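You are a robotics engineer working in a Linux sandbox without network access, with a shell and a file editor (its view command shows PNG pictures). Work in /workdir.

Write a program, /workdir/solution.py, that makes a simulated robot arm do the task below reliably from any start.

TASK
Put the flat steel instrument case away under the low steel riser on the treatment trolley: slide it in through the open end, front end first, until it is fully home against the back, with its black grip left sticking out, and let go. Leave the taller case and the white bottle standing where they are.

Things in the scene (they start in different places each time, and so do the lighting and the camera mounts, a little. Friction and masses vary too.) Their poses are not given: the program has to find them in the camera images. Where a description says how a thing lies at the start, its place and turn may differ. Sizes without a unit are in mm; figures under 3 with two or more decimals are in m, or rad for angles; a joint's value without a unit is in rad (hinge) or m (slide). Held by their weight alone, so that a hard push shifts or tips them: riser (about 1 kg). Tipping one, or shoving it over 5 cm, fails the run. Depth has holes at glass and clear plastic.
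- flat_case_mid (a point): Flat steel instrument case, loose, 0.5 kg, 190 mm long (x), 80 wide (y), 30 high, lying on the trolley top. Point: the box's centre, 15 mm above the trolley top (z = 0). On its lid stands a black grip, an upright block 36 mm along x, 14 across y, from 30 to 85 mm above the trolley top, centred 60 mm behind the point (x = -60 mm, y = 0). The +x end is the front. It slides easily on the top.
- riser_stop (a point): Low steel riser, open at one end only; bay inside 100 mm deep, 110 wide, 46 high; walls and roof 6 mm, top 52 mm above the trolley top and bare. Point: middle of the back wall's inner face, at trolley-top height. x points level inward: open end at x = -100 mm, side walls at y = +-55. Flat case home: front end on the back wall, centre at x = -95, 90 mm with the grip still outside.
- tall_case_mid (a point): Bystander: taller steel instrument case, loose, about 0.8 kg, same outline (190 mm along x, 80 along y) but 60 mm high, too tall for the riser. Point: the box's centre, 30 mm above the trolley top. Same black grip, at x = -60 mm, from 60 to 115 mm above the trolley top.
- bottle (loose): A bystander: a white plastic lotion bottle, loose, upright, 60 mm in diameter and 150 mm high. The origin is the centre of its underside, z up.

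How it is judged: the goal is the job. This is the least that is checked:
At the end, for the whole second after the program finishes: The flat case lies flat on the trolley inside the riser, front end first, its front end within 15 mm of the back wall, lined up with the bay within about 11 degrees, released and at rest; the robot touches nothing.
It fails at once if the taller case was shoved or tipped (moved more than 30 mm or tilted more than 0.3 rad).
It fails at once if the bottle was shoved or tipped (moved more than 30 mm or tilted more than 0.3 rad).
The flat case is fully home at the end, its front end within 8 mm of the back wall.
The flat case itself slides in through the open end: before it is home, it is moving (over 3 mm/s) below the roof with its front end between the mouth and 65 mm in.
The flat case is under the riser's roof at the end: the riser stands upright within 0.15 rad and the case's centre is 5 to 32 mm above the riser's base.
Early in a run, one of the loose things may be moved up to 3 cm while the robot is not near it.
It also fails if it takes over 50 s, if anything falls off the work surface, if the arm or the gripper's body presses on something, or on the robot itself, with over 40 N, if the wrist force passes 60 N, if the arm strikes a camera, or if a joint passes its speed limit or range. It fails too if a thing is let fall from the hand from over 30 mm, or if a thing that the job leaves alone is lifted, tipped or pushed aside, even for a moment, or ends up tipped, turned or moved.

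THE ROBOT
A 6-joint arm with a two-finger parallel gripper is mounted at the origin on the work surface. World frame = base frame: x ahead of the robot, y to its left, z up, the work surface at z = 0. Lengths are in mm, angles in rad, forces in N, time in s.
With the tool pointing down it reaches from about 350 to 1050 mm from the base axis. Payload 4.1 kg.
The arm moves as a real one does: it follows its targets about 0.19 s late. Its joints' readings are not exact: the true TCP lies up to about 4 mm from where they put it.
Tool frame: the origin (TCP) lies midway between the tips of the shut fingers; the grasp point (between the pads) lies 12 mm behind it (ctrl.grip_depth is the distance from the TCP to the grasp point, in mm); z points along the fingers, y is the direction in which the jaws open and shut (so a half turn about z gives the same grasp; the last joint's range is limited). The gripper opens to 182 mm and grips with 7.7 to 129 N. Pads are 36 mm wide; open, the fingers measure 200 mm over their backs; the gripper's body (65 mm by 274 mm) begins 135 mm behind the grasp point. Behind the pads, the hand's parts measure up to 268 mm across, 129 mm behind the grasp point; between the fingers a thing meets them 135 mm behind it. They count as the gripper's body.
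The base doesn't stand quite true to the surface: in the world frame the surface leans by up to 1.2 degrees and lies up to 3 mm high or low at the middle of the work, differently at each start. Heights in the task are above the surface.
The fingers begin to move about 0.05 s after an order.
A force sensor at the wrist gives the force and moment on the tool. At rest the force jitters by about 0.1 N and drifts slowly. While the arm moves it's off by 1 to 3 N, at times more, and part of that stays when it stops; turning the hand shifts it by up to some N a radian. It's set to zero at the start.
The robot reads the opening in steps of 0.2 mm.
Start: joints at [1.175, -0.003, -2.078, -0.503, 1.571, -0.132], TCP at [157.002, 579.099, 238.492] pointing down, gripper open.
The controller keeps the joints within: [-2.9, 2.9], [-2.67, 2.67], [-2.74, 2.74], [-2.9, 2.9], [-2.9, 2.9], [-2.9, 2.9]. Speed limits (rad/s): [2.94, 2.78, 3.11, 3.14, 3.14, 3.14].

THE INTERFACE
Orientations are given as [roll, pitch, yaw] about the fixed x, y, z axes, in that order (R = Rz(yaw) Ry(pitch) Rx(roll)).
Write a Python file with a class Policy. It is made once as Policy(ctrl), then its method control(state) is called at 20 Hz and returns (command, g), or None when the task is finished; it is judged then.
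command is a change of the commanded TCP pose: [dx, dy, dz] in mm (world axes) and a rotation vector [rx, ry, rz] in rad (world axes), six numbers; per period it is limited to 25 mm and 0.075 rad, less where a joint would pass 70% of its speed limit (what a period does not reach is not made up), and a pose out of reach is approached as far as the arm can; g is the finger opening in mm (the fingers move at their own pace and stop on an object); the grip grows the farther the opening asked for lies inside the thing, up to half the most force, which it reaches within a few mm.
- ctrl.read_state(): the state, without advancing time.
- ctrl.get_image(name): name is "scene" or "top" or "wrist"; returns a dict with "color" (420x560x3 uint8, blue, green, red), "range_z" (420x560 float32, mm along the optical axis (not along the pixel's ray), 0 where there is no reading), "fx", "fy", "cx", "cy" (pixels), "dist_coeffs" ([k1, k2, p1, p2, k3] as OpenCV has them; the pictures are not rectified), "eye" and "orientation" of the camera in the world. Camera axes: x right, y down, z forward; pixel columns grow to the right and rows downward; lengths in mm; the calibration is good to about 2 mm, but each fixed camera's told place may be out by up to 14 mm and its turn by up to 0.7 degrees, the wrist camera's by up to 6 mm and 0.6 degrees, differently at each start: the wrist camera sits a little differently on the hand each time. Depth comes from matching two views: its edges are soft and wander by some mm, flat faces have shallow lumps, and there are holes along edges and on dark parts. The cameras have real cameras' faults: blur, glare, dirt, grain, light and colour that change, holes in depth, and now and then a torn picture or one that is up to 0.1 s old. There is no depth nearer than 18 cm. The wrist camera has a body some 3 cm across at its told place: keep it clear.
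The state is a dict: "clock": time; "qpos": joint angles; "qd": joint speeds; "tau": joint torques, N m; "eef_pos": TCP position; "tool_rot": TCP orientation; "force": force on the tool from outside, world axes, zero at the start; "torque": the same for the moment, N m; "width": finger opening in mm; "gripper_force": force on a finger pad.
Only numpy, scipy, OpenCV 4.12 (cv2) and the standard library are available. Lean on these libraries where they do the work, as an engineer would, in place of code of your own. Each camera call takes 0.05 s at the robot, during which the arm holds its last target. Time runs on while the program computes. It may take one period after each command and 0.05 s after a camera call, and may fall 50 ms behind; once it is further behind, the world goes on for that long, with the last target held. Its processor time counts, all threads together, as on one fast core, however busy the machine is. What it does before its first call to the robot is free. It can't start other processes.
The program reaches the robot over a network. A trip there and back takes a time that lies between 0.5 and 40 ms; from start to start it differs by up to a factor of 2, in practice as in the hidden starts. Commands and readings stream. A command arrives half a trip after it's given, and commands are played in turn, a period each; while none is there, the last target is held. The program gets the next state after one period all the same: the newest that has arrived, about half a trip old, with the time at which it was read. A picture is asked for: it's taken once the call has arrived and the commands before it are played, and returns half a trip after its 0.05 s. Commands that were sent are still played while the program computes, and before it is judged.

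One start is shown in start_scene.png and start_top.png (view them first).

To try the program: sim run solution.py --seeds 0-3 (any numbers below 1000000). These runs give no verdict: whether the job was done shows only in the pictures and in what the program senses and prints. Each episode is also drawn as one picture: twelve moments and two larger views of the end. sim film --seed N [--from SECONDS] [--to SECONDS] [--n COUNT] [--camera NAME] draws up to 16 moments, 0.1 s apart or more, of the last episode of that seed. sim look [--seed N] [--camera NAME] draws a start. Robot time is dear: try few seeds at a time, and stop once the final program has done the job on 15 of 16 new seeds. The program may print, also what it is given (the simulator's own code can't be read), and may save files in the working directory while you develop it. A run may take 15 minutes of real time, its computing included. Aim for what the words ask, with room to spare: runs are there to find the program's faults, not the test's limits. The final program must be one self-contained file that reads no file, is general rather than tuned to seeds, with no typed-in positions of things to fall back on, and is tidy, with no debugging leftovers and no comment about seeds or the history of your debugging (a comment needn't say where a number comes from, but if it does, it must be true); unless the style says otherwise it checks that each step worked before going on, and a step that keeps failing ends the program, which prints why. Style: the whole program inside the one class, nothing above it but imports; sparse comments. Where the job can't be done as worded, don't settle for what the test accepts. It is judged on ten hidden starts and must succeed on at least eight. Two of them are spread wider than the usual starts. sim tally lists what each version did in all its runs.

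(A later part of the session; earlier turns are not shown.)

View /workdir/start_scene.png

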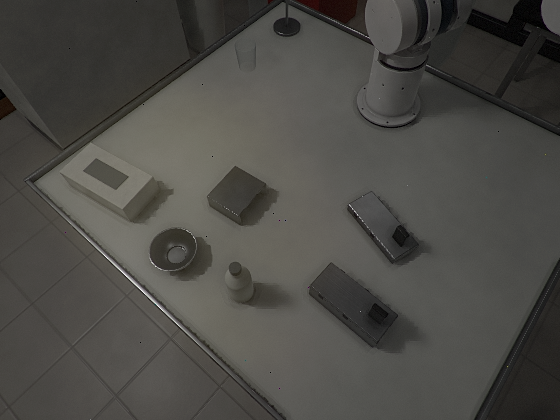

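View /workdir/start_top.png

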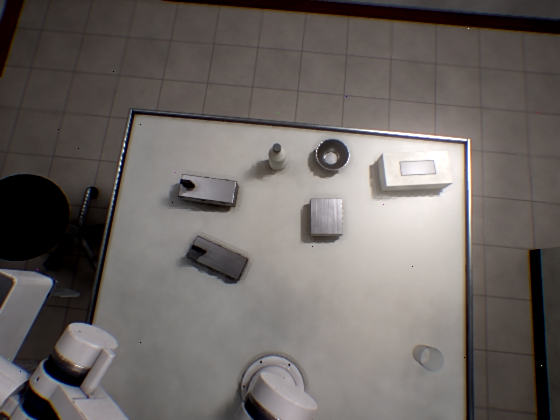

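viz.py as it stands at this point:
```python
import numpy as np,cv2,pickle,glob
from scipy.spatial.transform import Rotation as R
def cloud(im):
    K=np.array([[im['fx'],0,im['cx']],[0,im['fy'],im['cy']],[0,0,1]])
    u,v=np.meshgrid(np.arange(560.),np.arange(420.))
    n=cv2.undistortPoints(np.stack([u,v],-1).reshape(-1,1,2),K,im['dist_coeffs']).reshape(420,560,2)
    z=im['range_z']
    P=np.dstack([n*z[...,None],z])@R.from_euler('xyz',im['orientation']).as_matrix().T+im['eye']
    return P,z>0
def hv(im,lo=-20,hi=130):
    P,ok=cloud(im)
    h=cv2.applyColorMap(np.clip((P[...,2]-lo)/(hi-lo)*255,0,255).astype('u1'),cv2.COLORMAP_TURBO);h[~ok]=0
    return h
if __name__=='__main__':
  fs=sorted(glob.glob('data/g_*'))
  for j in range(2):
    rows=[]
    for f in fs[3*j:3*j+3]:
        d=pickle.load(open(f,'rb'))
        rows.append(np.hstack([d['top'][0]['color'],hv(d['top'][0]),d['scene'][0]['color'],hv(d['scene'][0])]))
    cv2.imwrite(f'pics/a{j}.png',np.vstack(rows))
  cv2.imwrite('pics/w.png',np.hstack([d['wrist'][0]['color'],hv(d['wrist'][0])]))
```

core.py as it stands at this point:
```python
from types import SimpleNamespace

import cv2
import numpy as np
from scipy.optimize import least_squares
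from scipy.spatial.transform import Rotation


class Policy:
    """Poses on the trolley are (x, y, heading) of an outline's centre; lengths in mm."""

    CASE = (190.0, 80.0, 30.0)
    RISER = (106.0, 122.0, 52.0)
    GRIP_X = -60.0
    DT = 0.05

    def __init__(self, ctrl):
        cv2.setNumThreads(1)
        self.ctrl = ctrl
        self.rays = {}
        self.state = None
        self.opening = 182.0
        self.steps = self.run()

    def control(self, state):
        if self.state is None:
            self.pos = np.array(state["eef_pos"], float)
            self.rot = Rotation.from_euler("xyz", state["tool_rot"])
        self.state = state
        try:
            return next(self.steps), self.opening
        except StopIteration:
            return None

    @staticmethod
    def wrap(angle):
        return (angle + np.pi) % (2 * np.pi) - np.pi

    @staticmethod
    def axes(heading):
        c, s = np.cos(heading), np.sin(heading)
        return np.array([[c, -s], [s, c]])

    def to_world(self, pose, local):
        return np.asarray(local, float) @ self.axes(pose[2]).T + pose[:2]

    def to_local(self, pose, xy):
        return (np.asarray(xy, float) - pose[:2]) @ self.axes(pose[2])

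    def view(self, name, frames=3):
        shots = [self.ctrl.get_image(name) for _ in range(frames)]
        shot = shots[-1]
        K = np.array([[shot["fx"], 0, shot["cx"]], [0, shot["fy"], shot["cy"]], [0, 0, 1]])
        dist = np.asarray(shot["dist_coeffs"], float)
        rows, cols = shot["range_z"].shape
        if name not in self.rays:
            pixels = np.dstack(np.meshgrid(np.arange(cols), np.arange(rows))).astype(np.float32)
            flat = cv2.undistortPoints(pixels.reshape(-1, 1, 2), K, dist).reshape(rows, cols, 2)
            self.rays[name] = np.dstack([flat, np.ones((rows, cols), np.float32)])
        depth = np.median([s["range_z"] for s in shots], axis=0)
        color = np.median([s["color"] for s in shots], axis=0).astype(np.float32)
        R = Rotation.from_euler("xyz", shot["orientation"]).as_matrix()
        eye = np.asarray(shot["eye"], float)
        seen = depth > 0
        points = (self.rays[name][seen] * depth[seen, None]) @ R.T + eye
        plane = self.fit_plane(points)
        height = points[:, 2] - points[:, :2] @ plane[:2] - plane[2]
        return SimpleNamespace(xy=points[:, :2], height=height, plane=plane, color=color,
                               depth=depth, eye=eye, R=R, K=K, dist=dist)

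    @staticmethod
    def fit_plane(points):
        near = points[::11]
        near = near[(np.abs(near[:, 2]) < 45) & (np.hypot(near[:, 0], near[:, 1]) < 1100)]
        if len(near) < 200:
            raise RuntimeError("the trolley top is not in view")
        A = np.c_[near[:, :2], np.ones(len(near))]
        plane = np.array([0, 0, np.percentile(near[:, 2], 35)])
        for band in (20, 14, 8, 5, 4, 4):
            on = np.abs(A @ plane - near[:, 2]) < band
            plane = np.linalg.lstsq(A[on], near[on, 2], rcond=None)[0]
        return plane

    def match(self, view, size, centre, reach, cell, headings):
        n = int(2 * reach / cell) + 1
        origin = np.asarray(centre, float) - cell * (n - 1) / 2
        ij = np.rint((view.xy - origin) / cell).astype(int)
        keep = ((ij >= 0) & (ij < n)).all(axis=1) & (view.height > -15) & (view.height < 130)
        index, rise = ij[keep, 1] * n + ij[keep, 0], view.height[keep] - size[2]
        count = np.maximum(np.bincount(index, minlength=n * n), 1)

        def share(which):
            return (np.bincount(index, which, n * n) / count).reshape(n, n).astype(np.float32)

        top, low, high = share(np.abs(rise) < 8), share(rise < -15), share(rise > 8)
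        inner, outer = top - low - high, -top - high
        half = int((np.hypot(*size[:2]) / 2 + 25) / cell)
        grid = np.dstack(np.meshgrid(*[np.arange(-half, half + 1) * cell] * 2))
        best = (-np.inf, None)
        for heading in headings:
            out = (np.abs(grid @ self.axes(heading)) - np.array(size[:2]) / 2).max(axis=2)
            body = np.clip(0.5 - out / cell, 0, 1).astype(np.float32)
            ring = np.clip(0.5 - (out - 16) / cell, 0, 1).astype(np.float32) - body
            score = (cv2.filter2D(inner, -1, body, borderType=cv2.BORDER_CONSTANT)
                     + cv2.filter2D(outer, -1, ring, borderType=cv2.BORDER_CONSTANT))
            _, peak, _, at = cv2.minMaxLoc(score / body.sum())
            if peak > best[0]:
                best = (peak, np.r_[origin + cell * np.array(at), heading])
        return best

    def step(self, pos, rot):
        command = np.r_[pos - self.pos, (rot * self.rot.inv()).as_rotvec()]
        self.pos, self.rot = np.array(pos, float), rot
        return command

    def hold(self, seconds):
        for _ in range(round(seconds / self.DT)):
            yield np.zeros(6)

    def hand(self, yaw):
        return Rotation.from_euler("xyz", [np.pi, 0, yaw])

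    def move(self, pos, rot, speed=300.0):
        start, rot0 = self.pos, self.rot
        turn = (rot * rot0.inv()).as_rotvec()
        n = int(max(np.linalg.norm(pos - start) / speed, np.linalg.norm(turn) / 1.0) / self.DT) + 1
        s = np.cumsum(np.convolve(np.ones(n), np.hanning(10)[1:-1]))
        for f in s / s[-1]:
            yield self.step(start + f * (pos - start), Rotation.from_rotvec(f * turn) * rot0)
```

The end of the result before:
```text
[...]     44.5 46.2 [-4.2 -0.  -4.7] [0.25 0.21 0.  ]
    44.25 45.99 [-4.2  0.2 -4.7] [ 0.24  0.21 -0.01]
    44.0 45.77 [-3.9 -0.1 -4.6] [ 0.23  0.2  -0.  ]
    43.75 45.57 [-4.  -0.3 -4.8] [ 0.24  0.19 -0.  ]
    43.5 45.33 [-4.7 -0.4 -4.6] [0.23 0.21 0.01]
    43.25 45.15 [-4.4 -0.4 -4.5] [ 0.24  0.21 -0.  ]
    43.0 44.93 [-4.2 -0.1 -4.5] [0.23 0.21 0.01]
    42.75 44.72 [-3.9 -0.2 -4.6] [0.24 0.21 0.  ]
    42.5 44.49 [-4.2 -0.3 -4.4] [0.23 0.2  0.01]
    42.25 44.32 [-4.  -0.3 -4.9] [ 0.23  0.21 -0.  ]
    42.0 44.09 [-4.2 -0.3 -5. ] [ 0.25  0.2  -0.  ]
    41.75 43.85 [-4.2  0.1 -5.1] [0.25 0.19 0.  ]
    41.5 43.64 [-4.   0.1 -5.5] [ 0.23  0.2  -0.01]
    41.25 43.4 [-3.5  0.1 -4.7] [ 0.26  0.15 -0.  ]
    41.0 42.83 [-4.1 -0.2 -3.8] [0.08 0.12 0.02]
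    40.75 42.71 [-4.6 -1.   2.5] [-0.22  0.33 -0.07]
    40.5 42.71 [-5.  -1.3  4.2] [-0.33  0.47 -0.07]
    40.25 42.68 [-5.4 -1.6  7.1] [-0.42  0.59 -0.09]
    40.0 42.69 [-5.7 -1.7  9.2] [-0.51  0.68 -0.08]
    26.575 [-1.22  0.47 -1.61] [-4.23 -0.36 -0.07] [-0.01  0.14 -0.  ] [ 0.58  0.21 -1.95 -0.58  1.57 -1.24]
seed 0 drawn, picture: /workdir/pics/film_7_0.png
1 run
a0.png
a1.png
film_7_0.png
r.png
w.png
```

```bash
cd /workdir; cat > v2.py <<'E'
from viz import *
D=pickle.load(open(sorted(glob.glob('data/e_*'))[-1],'rb'))
ks=['r0','r1','r2','c0','c1','c2','c3','c4']
T=[np.hstack([D[k][0]['color'],hv(D[k][0],-10,90)]) for k in ks]
cv2.imwrite('pics/w.png',np.vstack([np.hstack(T[i:i+2]) for i in range(0,8,2)]))
E
python3 v2.py
```

View /workdir/pics/w.png

View /workdir/pics/film_7_0.png

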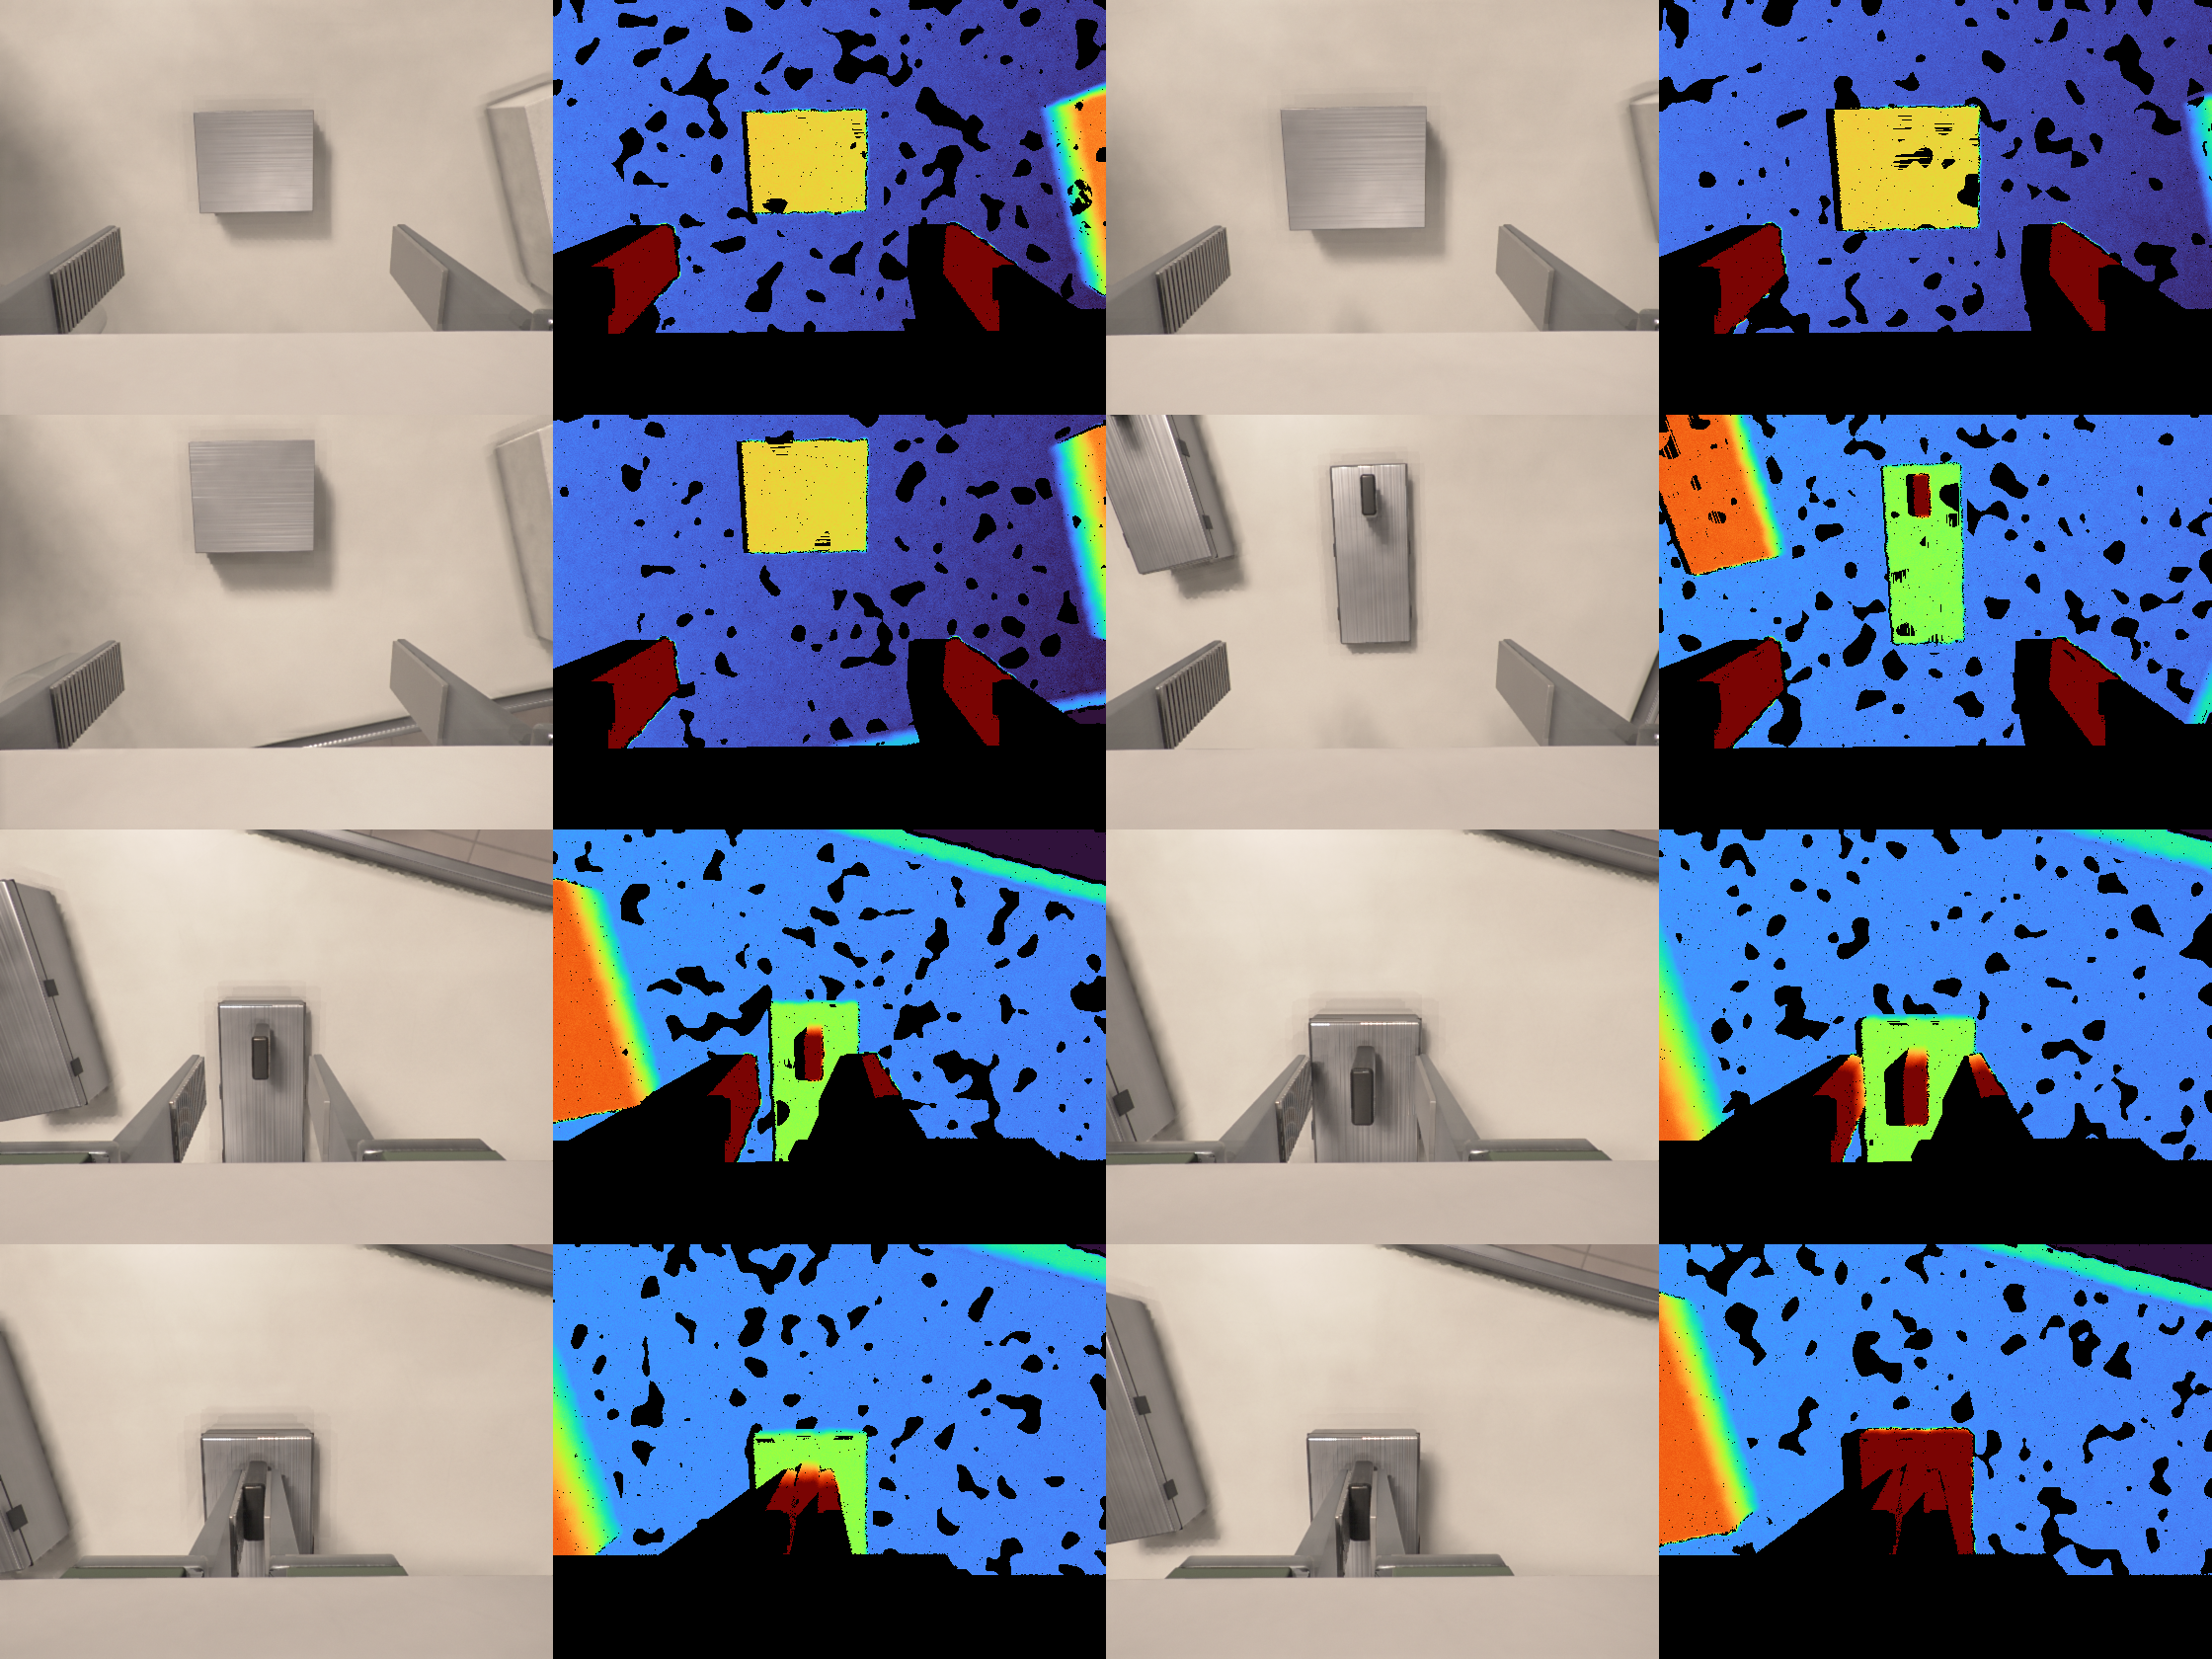

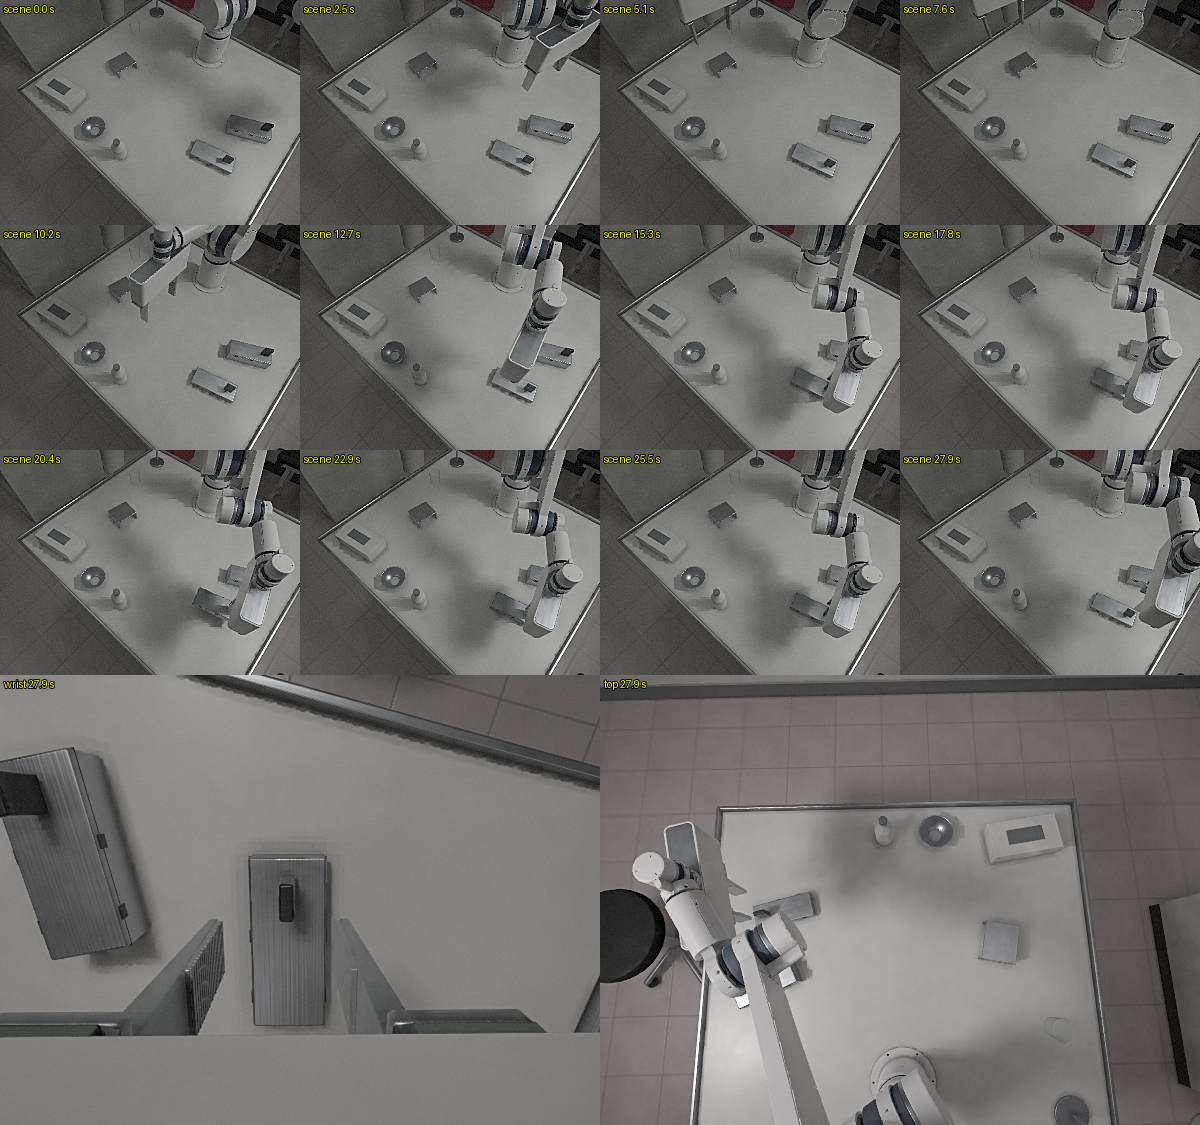

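```bash
cd /workdir; sim look --seed 100 --camera top; ls pics; time (for s in $(seq 101 139); do sim look --seed $s --camera top >/dev/null; done); ls pics | head -60
```

```text
picture: /workdir/pics/look_1.png
a0.png
a1.png
film_7_0.png
look_1.png
r.png
w.png
a0.png
a1.png
film_7_0.png
look_1.png
look_10.png
look_11.png
look_12.png
look_13.png
look_14.png
look_15.png
look_16.png
look_17.png
look_18.png
look_19.png
look_2.png
look_20.png
look_21.png
look_22.png
look_23.png
look_24.png
look_25.png
look_26.png
look_27.png
look_28.png
look_29.png
look_3.png
look_30.png
look_31.png
look_32.png
look_33.png
look_34.png
look_35.png
look_36.png
look_37.png
look_38.png
look_39.png
look_4.png
look_40.png
look_5.png
look_6.png
look_7.png
look_8.png
look_9.png
r.png
w.png

real	1m23.416s
user	0m1.237s
sys	0m0.329s
```

```bash
cd /workdir; python3 -c "
import cv2,numpy as np
T=[]
for i in range(1,41):
    I=cv2.imread(f'pics/look_{i}.png');sh=I.shape;I=cv2.resize(I,(560,420))[100:350,90:490].copy();cv2.putText(I,str(99+i),(5,20),0,.7,(0,255,255),2);T.append(I)
print(sh)
cv2.imwrite('pics/m.png',np.vstack([np.hstack(T[i:i+5]) for i in range(0,40,5)]))"
```

View /workdir/pics/m.png

```text
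(420, 560, 3)
```

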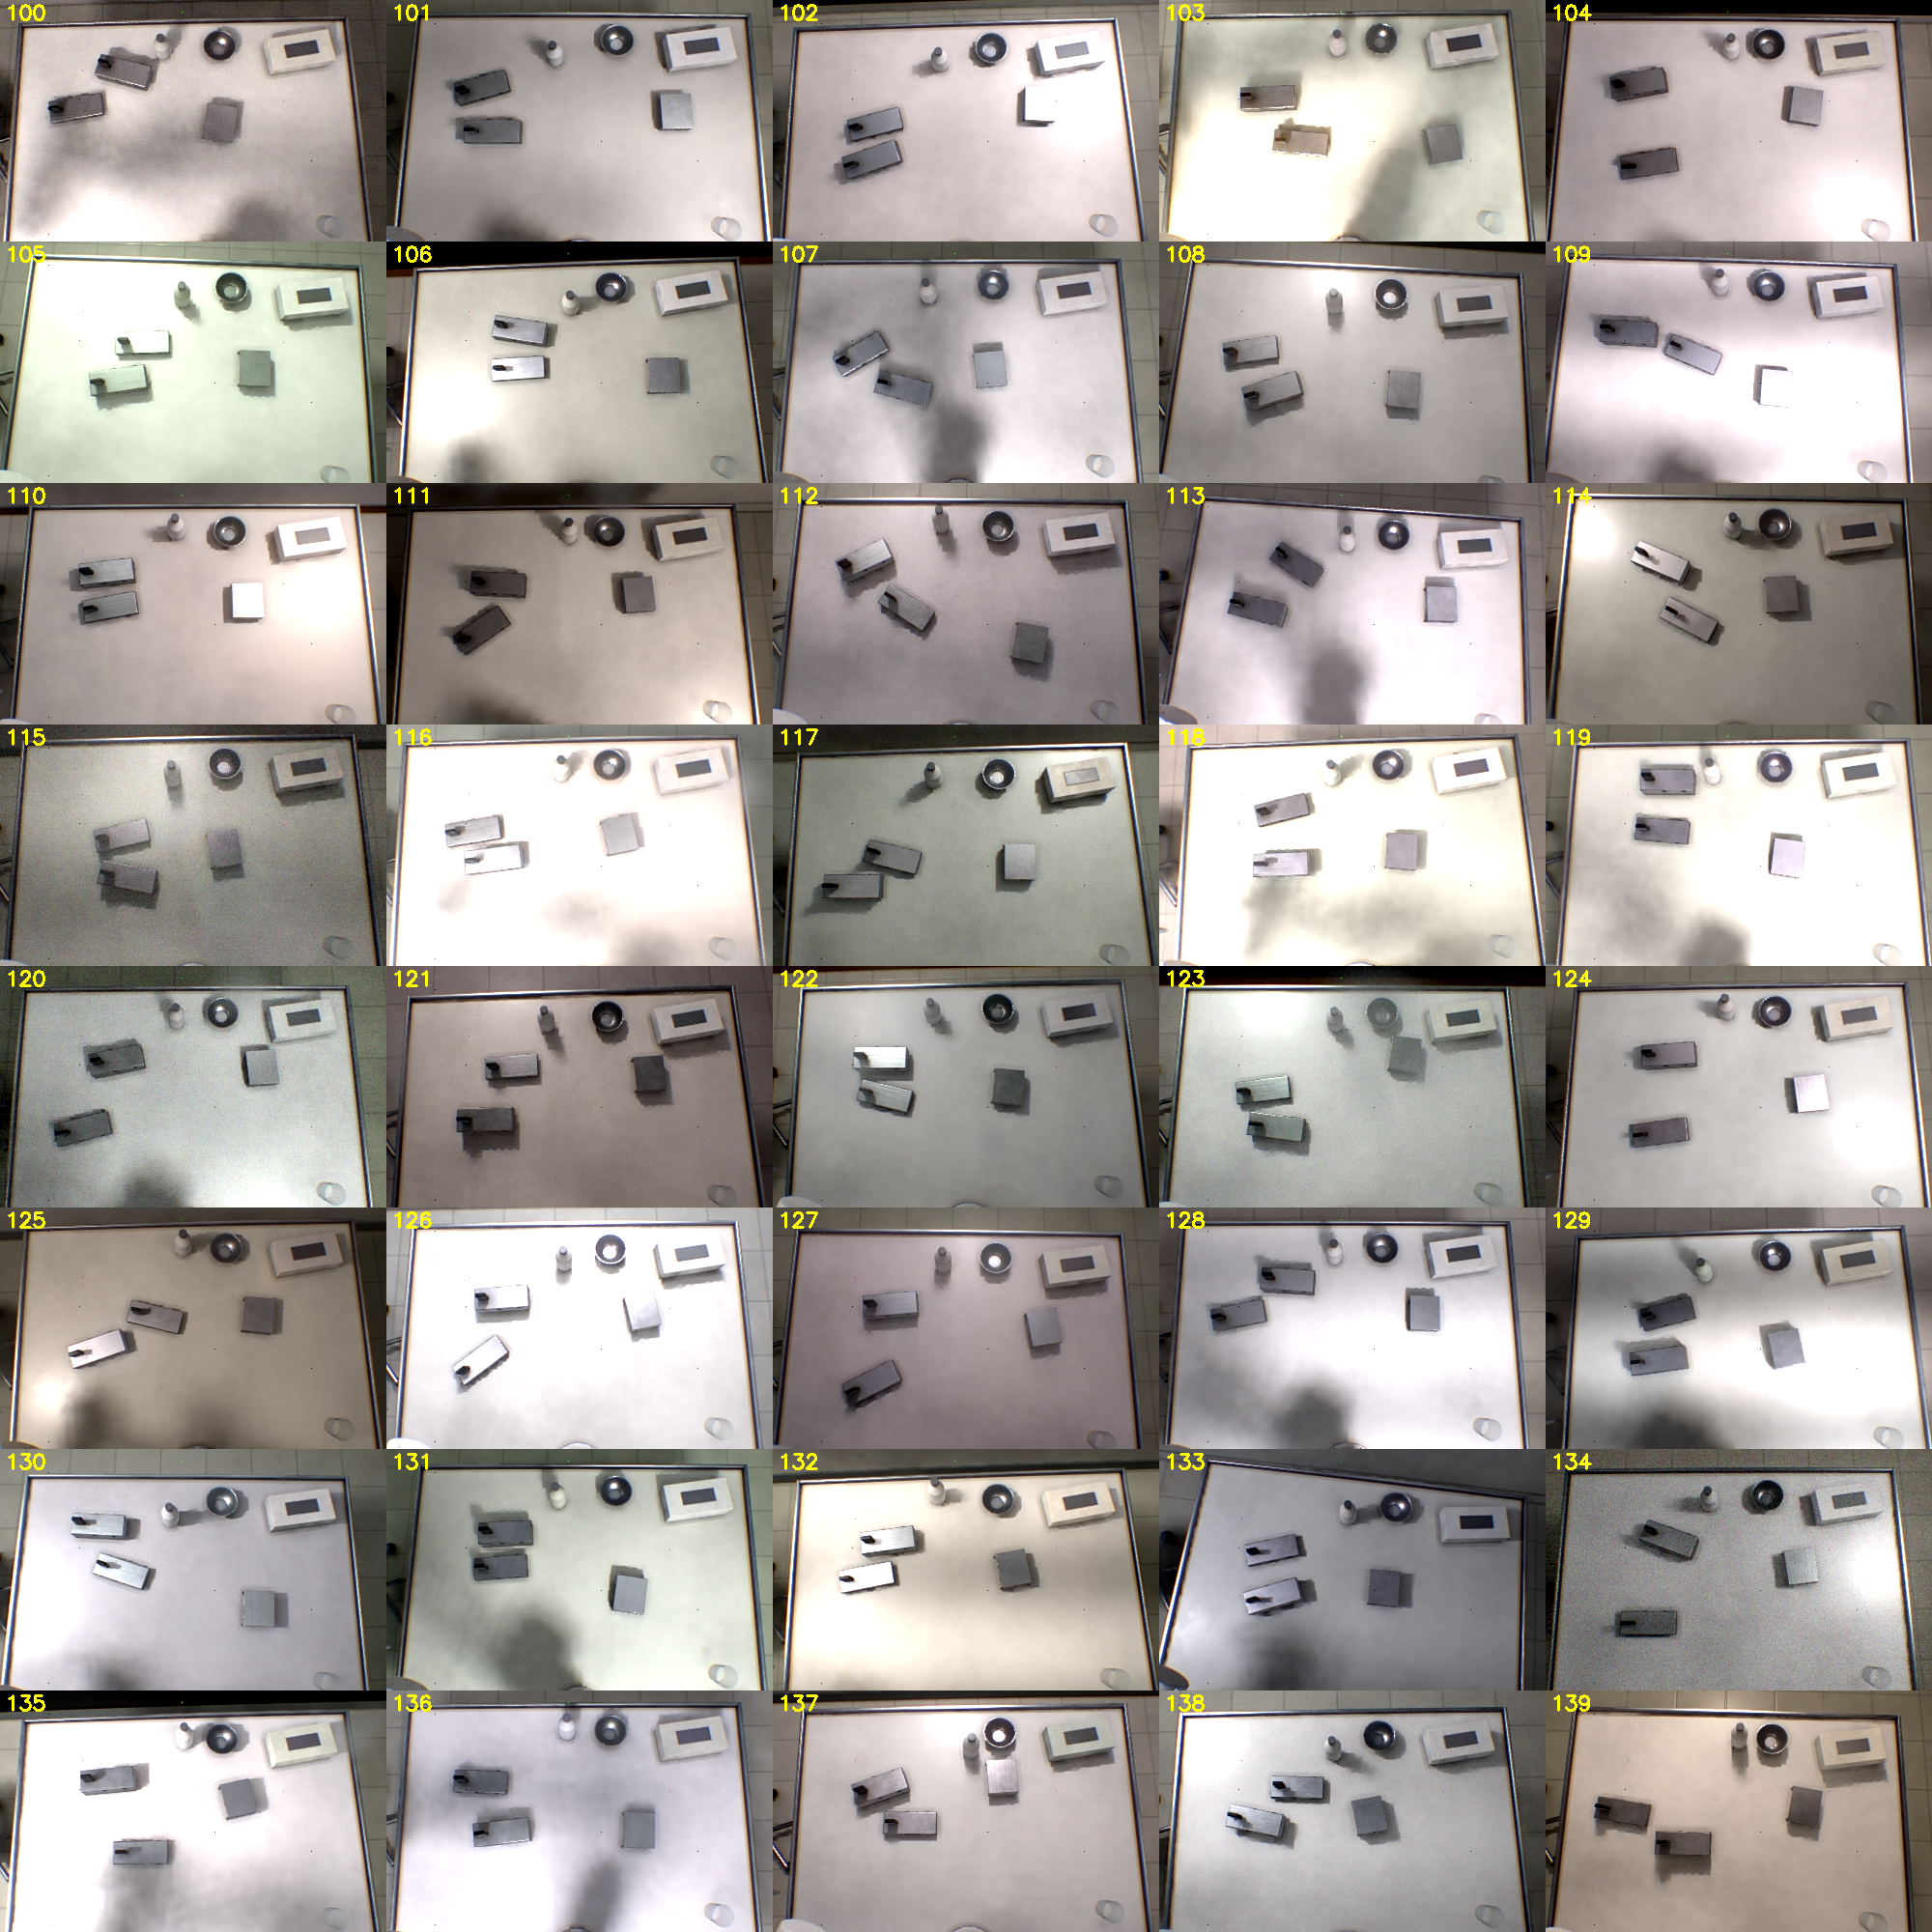

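```bash
cd /workdir; cat > solution.py <<'E'
from types import SimpleNamespace

import cv2
import numpy as np
from scipy.optimize import least_squares
from scipy.spatial.transform import Rotation


class Policy:
    """Carries the flat case by its grip to the riser's mouth and slides it home.

    A pose is (x, y, heading) of an outline's centre on the trolley. Units: mm, rad, N, s.
    """

    CASE = (190.0, 80.0, 30.0)
    RISER = (106.0, 122.0, 52.0)
    GRIP_X = -60.0
    MOUTH_X, WALL_X = -53.0, 47.0       # from the riser's centre
    HOME_GAP = 4.0
    LOOK_HEIGHT, HOVER_HEIGHT, GRASP_HEIGHT = 200.0, 112.0, 44.0
    CARRY_LIFT = 180.0                  # clears the bottle
    WIDE, AJAR = 182.0, 70.0
    SLIDE_LOAD = 2.0                    # what the trolley bears of the case while it slides
    DT = 0.05
    DEADLINE = 48.0

    def __init__(self, ctrl):
        cv2.setNumThreads(1)
        self.ctrl = ctrl
        self.rays = {}
        self.state = None
        self.opening = self.WIDE
        self.plane = np.zeros(3)
        self.flip = 0.0
        self.steps = self.run()

    def control(self, state):
        if self.state is None:
            self.pos = np.array(state["eef_pos"], float)
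            self.rot = Rotation.from_euler("xyz", state["tool_rot"])
        self.state = state
        try:
            if state["clock"] > self.DEADLINE:
                raise RuntimeError("out of time")
            return next(self.steps), self.opening
        except StopIteration:
            return None
        except RuntimeError as reason:
            print(f"Stopped: {reason}")
            return None

    # The job

    def run(self):
        case, riser, sightings = self.survey()
        riser, lane = yield from self.inspect_bay(case, riser, sightings)
        bay_plane = self.plane
        for _ in range(3):
            case = yield from self.pick(case)
            if self.front_in(riser, case)[0] > self.MOUTH_X:
                start = case
                yield from self.move(self.pos + [0, 0, 5], self.rot)
            else:
                start = self.plan_entry(riser, case, lane)
                yield from self.carry(start, bay_plane)
            yield from self.touch_down()
            yield from self.slide_home(riser, start)
            case = self.held_pose()
            yield from self.let_go()
            view = yield from self.look(self.place_front(riser, self.WALL_X))
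            riser = self.locate(view, self.RISER, riser, "riser")
            case = self.locate(view, self.CASE, case, "flat case")
            bay_plane = view.plane
            depth, side, skew = self.front_in(riser, case)
            gap = self.WALL_X - depth
            print(f"Gap to the back wall {gap:.1f} mm, off centre {side:.1f} mm, "
                  f"skew {np.degrees(skew):.1f} deg")
            if gap < self.HOME_GAP and abs(side) < 16 and abs(skew) < 0.1:
                print("The case is home.")
                return
        raise RuntimeError("the case would not go home")

    def survey(self):
        headings = np.arange(0, np.pi, np.pi / 24)
        for _ in range(3):
            views = [self.view("top"), self.view("scene")]
            cases, risers = ([self.match(v, size, (500, 0), 700, 6, headings, bare=True) + (v,)
                              for v in views] for size in (self.CASE, self.RISER))
            case_score, case, view = max(cases, key=lambda found: found[0])
            riser_score, riser, _ = max(risers, key=lambda found: found[0])
            if min(case_score, riser_score) > 0.35:
                sightings = [(v, self.fit(v, self.RISER, pose, 12)) for score, pose, v in risers
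                             if score > 0.35 and np.linalg.norm(pose[:2] - riser[:2]) < 60]
                case = self.face_front(view, case)
                return case, self.face_inward(riser, sightings), sightings
        raise RuntimeError("the fixed cameras do not show both the flat case and the riser")

    def inspect_bay(self, case, riser, sightings):
        for _ in range(3):
            home = self.place_front(riser, self.WALL_X)
            self.flip = min((0.0, np.pi), key=lambda flip: max(
                abs(self.wrap(p[2] + flip - np.arctan2(p[1], p[0]))) for p in (case, home)))
            lane = yield from self.look(self.place_front(riser, self.MOUTH_X - 25))
            view = yield from self.look(home)
            _, rough = self.match(view, self.RISER, riser[:2], 130, 3,
                                  riser[2] + np.arange(0, np.pi, np.pi / 18))
            riser = self.face_inward(self.locate(view, self.RISER, rough, "riser"), sightings)
            if abs(self.wrap(riser[2] - home[2])) < 0.3:
                return riser, lane
        raise RuntimeError("cannot tell which end of the riser is open")

    def pick(self, case):
        for _ in range(4):
            aimed = case
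            view = yield from self.look(aimed)
            case = self.face_front(view, self.locate(view, self.CASE, aimed, "flat case"))
            if abs(self.wrap(case[2] - aimed[2])) > 1:
                continue
            grip, rot = self.to_world(case, (self.GRIP_X, 0)), self.hand(case[2])
            self.opening = self.AJAR
            yield from self.move(self.above(grip, self.HOVER_HEIGHT), rot)
            yield from self.hold(0.3)
            now = self.locate(self.view("wrist"), self.CASE, case, "flat case")
            if np.linalg.norm(self.to_world(now, (self.GRIP_X, 0)) - grip) > 6:
                case = now
                continue
            free = self.force()
            yield from self.move(self.above(grip, self.GRASP_HEIGHT), rot, 90, free)
            yield from self.hold(0.25)
            if self.force()[2] - free[2] < 8:
                self.opening = 0.0
                yield from self.hold(0.7)
                if self.holding():
                    self.measure_hold(case)
                    return case
            yield from self.let_go()
        raise RuntimeError("could not take hold of the grip")

    def measure_hold(self, case):
        # Closing squares the case to the pads and shifts it sideways, but not lengthwise.
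        tcp = self.tcp_pose()
        grip = self.to_world(case, (self.GRIP_X, 0))
        seen = self.locate(self.view("wrist"), self.CASE, case, "held case")
        along = self.to_local(tcp, grip)[0] - self.GRIP_X
        across = self.to_local(tcp, self.to_world(seen, (self.GRIP_X, 0)))[1]
        self.in_hand = np.array([along, across])
        self.hold_height = self.state["eef_pos"][2] - self.above(tcp[:2], 0)[2]

    def plan_entry(self, riser, case, lane):
        """Where to set the case down so that it and its way in stay clear of other things."""
        things = lane.xy[lane.solid & (lane.height > 15) & (lane.height < 165)]
        things = things[(self.outside(case, self.CASE, things) > 6)
                        & (self.outside(riser, self.RISER, things) > 6)][::3]
        options = []
        for gap in (18, 10):
            for skew in np.radians(np.arange(-20, 21, 5)):
                depth = self.MOUTH_X - gap - self.CASE[1] / 2 * abs(np.sin(skew))
                start = self.place_front(riser, depth, 0, skew)
                room = 25.0
                if len(things) > 5:
                    for d in np.linspace(depth, self.WALL_X, 8):
                        apart = self.outside(self.on_way_in(riser, start, d), self.CASE, things)
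                        room = min(room, np.partition(apart, 5)[5])
                options.append((room + 0.5 * gap - 20 * abs(skew), room, start))
        _, room, start = max(options, key=lambda option: option[0])
        if room < 3:
            raise RuntimeError("no room for the case in front of the riser")
        return start

    def carry(self, start, bay_plane):
        yield from self.move(self.pos + [0, 0, self.CARRY_LIFT], self.rot, 220)
        self.plane = bay_plane
        tcp, rot = self.hand_for(start)
        yield from self.move(tcp + [0, 0, self.CARRY_LIFT], rot, 280)
        if not self.holding():
            raise RuntimeError("the case slipped out of the hand")
        yield from self.move(tcp + [0, 0, 5], rot, 200)

    def touch_down(self):
        yield from self.hold(0.4)
        self.hanging = yield from self.mean_force()
        for _ in range(60):
            if self.force()[2] - self.hanging[2] > 1.2:
                return
            yield self.step(self.pos - [0, 0, 0.25], self.rot)
        raise RuntimeError("the case did not meet the trolley top")

    def slide_home(self, riser, start):
        """Slides until the back wall is felt; backs out again if something else is."""
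        inward = np.r_[self.axes(riser[2])[:, 0], 0]
        first = depth = self.front_in(riser, start)[0]
        rise = self.pos[2] - self.hand_for(start)[0][2]
        speed, pushes = 0.0, []
        while depth < self.WALL_X + 8:
            left = self.WALL_X - self.front_in(riser, self.held_pose())[0]
            force = self.force() - self.hanging
            pushes.append(-force @ inward)
            drag = np.median(pushes[-16:-4] or pushes)
            if left < -2.5 or (left < 6 and pushes[-1] > drag + 2.0):
                break
            if pushes[-1] > 7 or np.linalg.norm(force) > 20:
                if left > 15:
                    yield from self.move(self.pos - (depth - first) * inward + [0, 0, 1], self.rot, 60)
                break
            cruise = 20 if depth < self.MOUTH_X + 8 else 40
            speed = min(speed + 5, cruise, max(4, 2.5 * (self.WALL_X - 5 - depth)))
            depth += speed * self.DT
            rise += np.clip(0.012 * (force[2] - self.SLIDE_LOAD), -0.05, 0.2)
            tcp, rot = self.hand_for(self.on_way_in(riser, start, depth))
            yield self.step(tcp + [0, 0, rise], rot)
        yield self.step(self.pos - 0.8 * inward, self.rot)
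        yield from self.hold(0.3)

    def let_go(self):
        self.opening = self.AJAR
        yield from self.hold(0.5)
        if self.state["width"] < 40:
            raise RuntimeError("the fingers did not open")
        yield from self.move(self.above(self.pos[:2], self.LOOK_HEIGHT - 20), self.rot, 250)

    def look(self, pose):
        # The wrist camera sees a patch centred about 50 mm along the tool's x axis.
        spot = self.to_world(pose, (-50 * np.cos(self.flip), 0))
        target = self.above(spot, self.LOOK_HEIGHT)
        if self.pos[2] < target[2] - 40:
            yield from self.move(np.r_[self.pos[:2], target[2]], self.rot)
        self.opening = self.WIDE
        yield from self.move(target, self.hand(pose[2]))
        yield from self.hold(0.35)
        view = self.view("wrist")
        self.plane = view.plane
        return view

    # Geometry

    @staticmethod
    def wrap(angle):
        return (angle + np.pi) % (2 * np.pi) - np.pi

    @staticmethod
    def axes(heading):
        c, s = np.cos(heading), np.sin(heading)
        return np.array([[c, -s], [s, c]])

    def to_world(self, pose, local):
        return np.asarray(local, float) @ self.axes(pose[2]).T + pose[:2]

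    def to_local(self, pose, xy):
        return (np.asarray(xy, float) - pose[:2]) @ self.axes(pose[2])

    def outside(self, pose, size, xy):
        over = np.abs(self.to_local(pose, xy)) - np.array(size[:2]) / 2
        return np.maximum(over[..., 0], over[..., 1])

    def front_in(self, riser, case):
        """The middle of the case's front end, and its skew, in the riser's frame."""
        front = self.to_world(case, (self.CASE[0] / 2, 0))
        return np.r_[self.to_local(riser, front), self.wrap(case[2] - riser[2])]

    def place_front(self, riser, depth, side=0.0, skew=0.0):
        front = np.r_[self.to_world(riser, (depth, side)), riser[2] + skew]
        return np.r_[self.to_world(front, (-self.CASE[0] / 2, 0)), front[2]]

    def on_way_in(self, riser, start, depth):
        first, side, skew = self.front_in(riser, start)
        share = np.interp(depth, [first, max(self.MOUTH_X + 60, first + 40)], [1, 0])
        return self.place_front(riser, depth, share * side, share * skew)

    def above(self, xy, height):
        return np.r_[xy, self.plane @ np.r_[xy, 1] + height]

    def hand(self, heading):
        lean = Rotation.from_rotvec([self.plane[1], -self.plane[0], 0])
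        return lean * Rotation.from_euler("xyz", [np.pi, 0, heading + self.flip])

    def hand_for(self, case):
        return self.above(self.to_world(case, -self.in_hand), self.hold_height), self.hand(case[2])

    def tcp_pose(self):
        return np.r_[self.state["eef_pos"][:2], self.state["tool_rot"][2] - self.flip]

    def held_pose(self):
        tcp = self.tcp_pose()
        return np.r_[self.to_world(tcp, self.in_hand), tcp[2]]

    # Motion and touch

    def force(self):
        return np.array(self.state["force"], float)

    def holding(self):
        return 10 < self.state["width"] < 18 and self.state["gripper_force"] > 15

    def mean_force(self):
        readings = []
        for command in self.hold(0.2):
            yield command
            readings.append(self.force())
        return np.mean(readings, axis=0)

    def hold(self, seconds):
        for _ in range(round(seconds / self.DT)):
            yield np.zeros(6)

    def step(self, pos, rot):
        command = np.r_[pos - self.pos, (rot * self.rot.inv()).as_rotvec()]
        self.pos, self.rot = np.array(pos, float), rot
        return command

    def polar(self, pos, rot):
        roll, pitch, yaw = rot.as_euler("xyz")
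        bearing = np.arctan2(pos[1], pos[0])
        return np.array([np.hypot(pos[0], pos[1]), bearing, pos[2],
                         self.wrap(roll - np.pi), pitch, self.wrap(yaw - bearing)])

    def move(self, pos, rot, speed=350.0, free=None):
        """Moves on an arc about the base, which also keeps the last joint within its range.

        Given the force in free air, it stops when the hand lands on something.
        """
        begin = self.polar(self.pos, self.rot)
        change = self.polar(pos, rot) - begin
        length = np.linalg.norm(change[:3] * [1, begin[0] + change[0] / 2, 1])
        seconds = max(length / speed, abs(change[5]), abs(change[1] + change[5]))
        progress = np.cumsum(np.convolve(np.ones(int(seconds / self.DT) + 1), np.hanning(10)[1:-1]))
        for share in progress / progress[-1]:
            if free is not None and self.force()[2] - free[2] > 8:
                return
            radius, bearing, z, roll, pitch, twist = begin + share * change
            yield self.step(np.array([radius * np.cos(bearing), radius * np.sin(bearing), z]),
                            Rotation.from_euler("xyz", [roll + np.pi, pitch, bearing + twist]))

    # Sight

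    def view(self, name):
        """The camera's depth readings as places on the trolley and heights above it."""
        shots = [self.ctrl.get_image(name) for _ in range(3)]
        shot = shots[-1]
        if name not in self.rays:
            rows, cols = shot["range_z"].shape
            K = np.array([[shot["fx"], 0, shot["cx"]], [0, shot["fy"], shot["cy"]], [0, 0, 1]])
            pixels = np.dstack(np.meshgrid(np.arange(cols), np.arange(rows))).astype(np.float32)
            flat = cv2.undistortPoints(pixels.reshape(-1, 1, 2), K, np.asarray(shot["dist_coeffs"]))
            self.rays[name] = np.dstack([flat.reshape(rows, cols, 2), np.ones((rows, cols))])
        depth = np.median([s["range_z"] for s in shots], axis=0).astype(np.float32)
        seen = depth > 0
        solid = cv2.morphologyEx(depth, cv2.MORPH_GRADIENT, np.ones((3, 3), np.uint8)) < 15
        turn = Rotation.from_euler("xyz", shot["orientation"]).as_matrix()
        eye = np.asarray(shot["eye"], float)
        points = (self.rays[name][seen] * depth[seen, None]) @ turn.T + eye
        plane = self.fit_plane(points)
        return SimpleNamespace(
            xy=points[:, :2], height=points[:, 2] - points[:, :2] @ plane[:2] - plane[2],
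            solid=solid[seen], plane=plane, focal=shot["fx"],
            eye=eye[:2], eye_height=eye[2] - plane @ np.r_[eye[:2], 1])

    @staticmethod
    def fit_plane(points):
        near = points[::11]
        near = near[(np.abs(near[:, 2]) < 45) & (np.hypot(near[:, 0], near[:, 1]) < 1100)]
        if len(near) < 200:
            raise RuntimeError("the trolley top is not in view")
        A = np.c_[near[:, :2], np.ones(len(near))]
        plane = np.array([0, 0, np.percentile(near[:, 2], 35)])
        for band in (16, 12, 8, 5, 4, 4):
            on = np.abs(A @ plane - near[:, 2]) < band
            plane = np.linalg.lstsq(A[on], near[on, 2], rcond=None)[0]
        return plane

    def match(self, view, size, centre, reach, cell, headings, bare=False):
        """Best score (1 at most) and pose for a box's top; a bare one has nothing over it."""
        n = int(2 * reach / cell) + 1
        origin = np.asarray(centre, float) - cell * (n - 1) / 2
        ij = np.rint((view.xy - origin) / cell).astype(int)
        keep = ((ij >= 0) & (ij < n)).all(axis=1) & (view.height > -15) & (view.height < 130)
        index, rise = ij[keep, 1] * n + ij[keep, 0], view.height[keep] - size[2]
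        count = np.maximum(np.bincount(index, minlength=n * n), 1)
        top, low, high = ((np.bincount(index, which, n * n) / count).reshape(n, n).astype(np.float32)
                          for which in (np.abs(rise) < 8, rise < -15, bare & (rise > 8)))
        half = int((np.hypot(*size[:2]) / 2 + 25) / cell)
        grid = np.dstack(np.meshgrid(*[np.arange(-half, half + 1) * cell] * 2))
        best = (-np.inf, None)
        for heading in headings:
            out = self.outside(np.array([0, 0, heading]), size, grid)
            body = np.clip(0.5 - out / cell, 0, 1).astype(np.float32)
            ring = np.clip(0.5 - (out - 16) / cell, 0, 1).astype(np.float32) - body
            score = (cv2.filter2D(top - low - high, -1, body, borderType=cv2.BORDER_CONSTANT)
                     - cv2.filter2D(top + high, -1, ring, borderType=cv2.BORDER_CONSTANT))
            _, peak, _, at = cv2.minMaxLoc(score / body.sum())
            if peak > best[0]:
                best = (peak, np.r_[origin + cell * np.array(at), heading])
        return best

    def fit(self, view, size, pose, band):
        """Puts the outline between the rays that hit the box's top and those that pass it."""
        keep = (view.height > -15) & (view.height < size[2] + 8)
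        height = view.height[keep]
        scale = (view.eye_height - size[2]) / (view.eye_height - height)
        xy = view.eye + (view.xy[keep] - view.eye) * scale[:, None]
        edge = np.abs(self.outside(pose, size, xy)) < band
        xy, sign = xy[edge], np.where(height[edge] > size[2] - 8, 1, -1)

        def misfit(change):
            wrong = sign * self.outside(pose + change / [1, 1, 100], size, xy)
            return np.r_[np.logaddexp(0, 2 * wrong) / 2, 0.3 * change]

        return pose + least_squares(misfit, np.zeros(3), loss="soft_l1", ftol=1e-5).x / [1, 1, 100]

    def locate(self, view, size, near, name):
        turns = np.radians(np.arange(-15, 16, 3))
        score, pose = self.match(view, size, near[:2], 165, 3, near[2] + turns)
        if score < 0.08:
            raise RuntimeError(f"the wrist camera does not show the {name}")
        return self.fit(view, size, pose, 7)

    def face_front(self, view, case):
        """Turns the pose so that the grip is at the rear."""
        x, y = self.to_local(case, view.xy).T
        end = (np.abs(np.abs(x) + self.GRIP_X) < 18) & (np.abs(y) < 12)
        rise = view.height[end] - self.CASE[2]
        grip_like = ((rise > 30) & (rise < 70)).astype(int) - (np.abs(rise) < 8)
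        return case + [0, 0, np.pi * (grip_like @ np.sign(x[end]) > 0)]

    def face_inward(self, riser, sightings):
        """Turns the pose so that the end which shows no wall to the fixed cameras is the mouth."""
        evidence = 0.0
        for view, seen in sightings:
            pose = np.r_[seen[:2], riser[2]]
            x, y = self.to_local(pose, view.xy).T
            eye = np.r_[self.to_local(pose, view.eye), view.eye_height - 26]
            end = np.sign(eye[0])
            eye[0] = abs(eye[0]) - self.RISER[0] / 2
            expected = 80 * 28 * view.focal ** 2 * eye[0] / np.linalg.norm(eye) ** 3
            if expected > 50:
                wall = ((np.abs(end * x - self.RISER[0] / 2) < 25) & (np.abs(y) < 40)
                        & (np.abs(view.height - 26) < 14))
                evidence += end * (wall.sum() - 0.6 * expected)
        return riser + [0, 0, np.pi * (evidence < 0)]
E
cat > t2.py <<'E'
from solution import *
import pickle,glob,time
class C:
    def __init__(s,d): s.d=d;s.i=0
    def get_image(s,n): s.i+=1; return s.d[n][s.i%len(s.d[n])]
if __name__=='__main__':
  for f in sorted(glob.glob('data/g_*')):
    p=Policy(C(pickle.load(open(f,'rb'))))
    t=time.time();c,r,S=p.survey();print(c.round(2),r.round(2),round(time.time()-t,2))
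    for view,seen in S:
      for k in range(4):
            pose=seen+[0,0,k*np.pi/2]; L=(53,61)[k%2]
            x, y = p.to_local(pose, view.xy).T
            eye = np.r_[p.to_local(pose, view.eye), view.eye_height - 26];eye[0]-=L
            e=80 * 28 * view.focal ** 2 * eye[0] / np.linalg.norm(eye) ** 3
            w=((np.abs(x - L) < 25) & (np.abs(y) < 40)& (np.abs(view.height - 26) < 14)).sum()
            print('  %4d e%4d w%4d'%(np.degrees(pose[2]),e,w),end='')
      print()
  D=pickle.load(open(sorted(glob.glob('data/e_*'))[-1],'rb'))
  for k in ['r0','r1','r2','c0','c1','c2','c3']:
    p=Policy(C({'wrist':D[k]}));t=time.time();v=p.view('wrist');t1=time.time()
    po=p.locate(v,*((p.RISER,D['ris']) if k[0]=='r' else (p.CASE,D['case'])),'x')
    print(k,po[:2].round(1),np.degrees(po[2]).round(2),p.to_world(po,(-60,0)).round(1),v.plane.round(4),round(t1-t,2),round(time.time()-t1,2))
E
python3 t2.py
```

```text
[497.   339.     4.71] [ 419.   -147.      4.71] 1.26
    91 e  16 w  38   181 e   4 w  34   271 e -32 w  31   361 e -23 w  25
    93 e  96 w  29   183 e-131 w  34   273 e-110 w  33   363 e 121 w 138
[593.   345.     4.32] [ 455.   -225.      4.58] 1.11
    80 e  24 w  34   170 e  16 w  42   260 e -39 w  33   350 e -33 w  23
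    78 e 138 w  36   168 e -92 w  42   258 e-141 w  14   348 e  74 w  95
[533.   369.     4.97] [ 419.   -315.      4.45] 1.08
    76 e  36 w  30   166 e  13 w  40   256 e -51 w  36   346 e -32 w  33
    77 e 140 w  44   167 e -77 w  48   257 e-138 w  19   347 e  60 w  83
[677.   171.     4.58] [629.   -81.     4.84] 1.16
    99 e  10 w  36   189 e  31 w  40   279 e -25 w  36   369 e -47 w  31
    97 e 104 w  48   187 e-134 w  38   277 e-126 w  48   367 e 110 w 125
[527.   273.     4.58] [ 605.   -105.      4.45] 1.48
    78 e   0 w  29   168 e  35 w  47   258 e -15 w  44   348 e -50 w  30
    80 e 144 w  51   170 e -90 w  38   260 e-152 w  20   350 e  63 w  80
[443.   207.     4.71] [ 437.   -153.      4.58] 1.47
    83 e  14 w  33   173 e  10 w  38   263 e -30 w  36   353 e -29 w  39
    83 e 122 w  40   173 e-112 w  15   263 e-131 w  28   353 e  97 w 102
r0 [ 408.7 -322.9] -100.58 [ 419.8 -263.9] [-1.5600e-02  7.8000e-03  9.2724e+00] 0.09 0.09
r1 [ 410.3 -323.3] -101.22 [ 422.  -264.5] [-1.5300e-02  7.0000e-03  9.1696e+00] 0.07 0.09
r2 [ 408.1 -322.6] -100.86 [ 419.4 -263.7] [-0.0161  0.0088  8.7846] 0.07 0.09
c0 [535.1 372.5] -75.86 [520.4 430.7] [-9.00000e-03 -3.00000e-04  1.19331e+01] 0.06 0.09
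c1 [536.2 374.7] -75.78 [521.5 432.8] [-6.90000e-03 -3.00000e-04  1.22214e+01] 0.06 0.08
c2 [535.3 375.8] -76.81 [521.6 434.2] [-6.90000e-03 -3.00000e-04  1.19713e+01] 0.07 0.09
c3 [536. 376.] -75.06 [520.5 433.9] [-7.00000e-03 -2.00000e-04  1.17654e+01] 0.07 0.09
```

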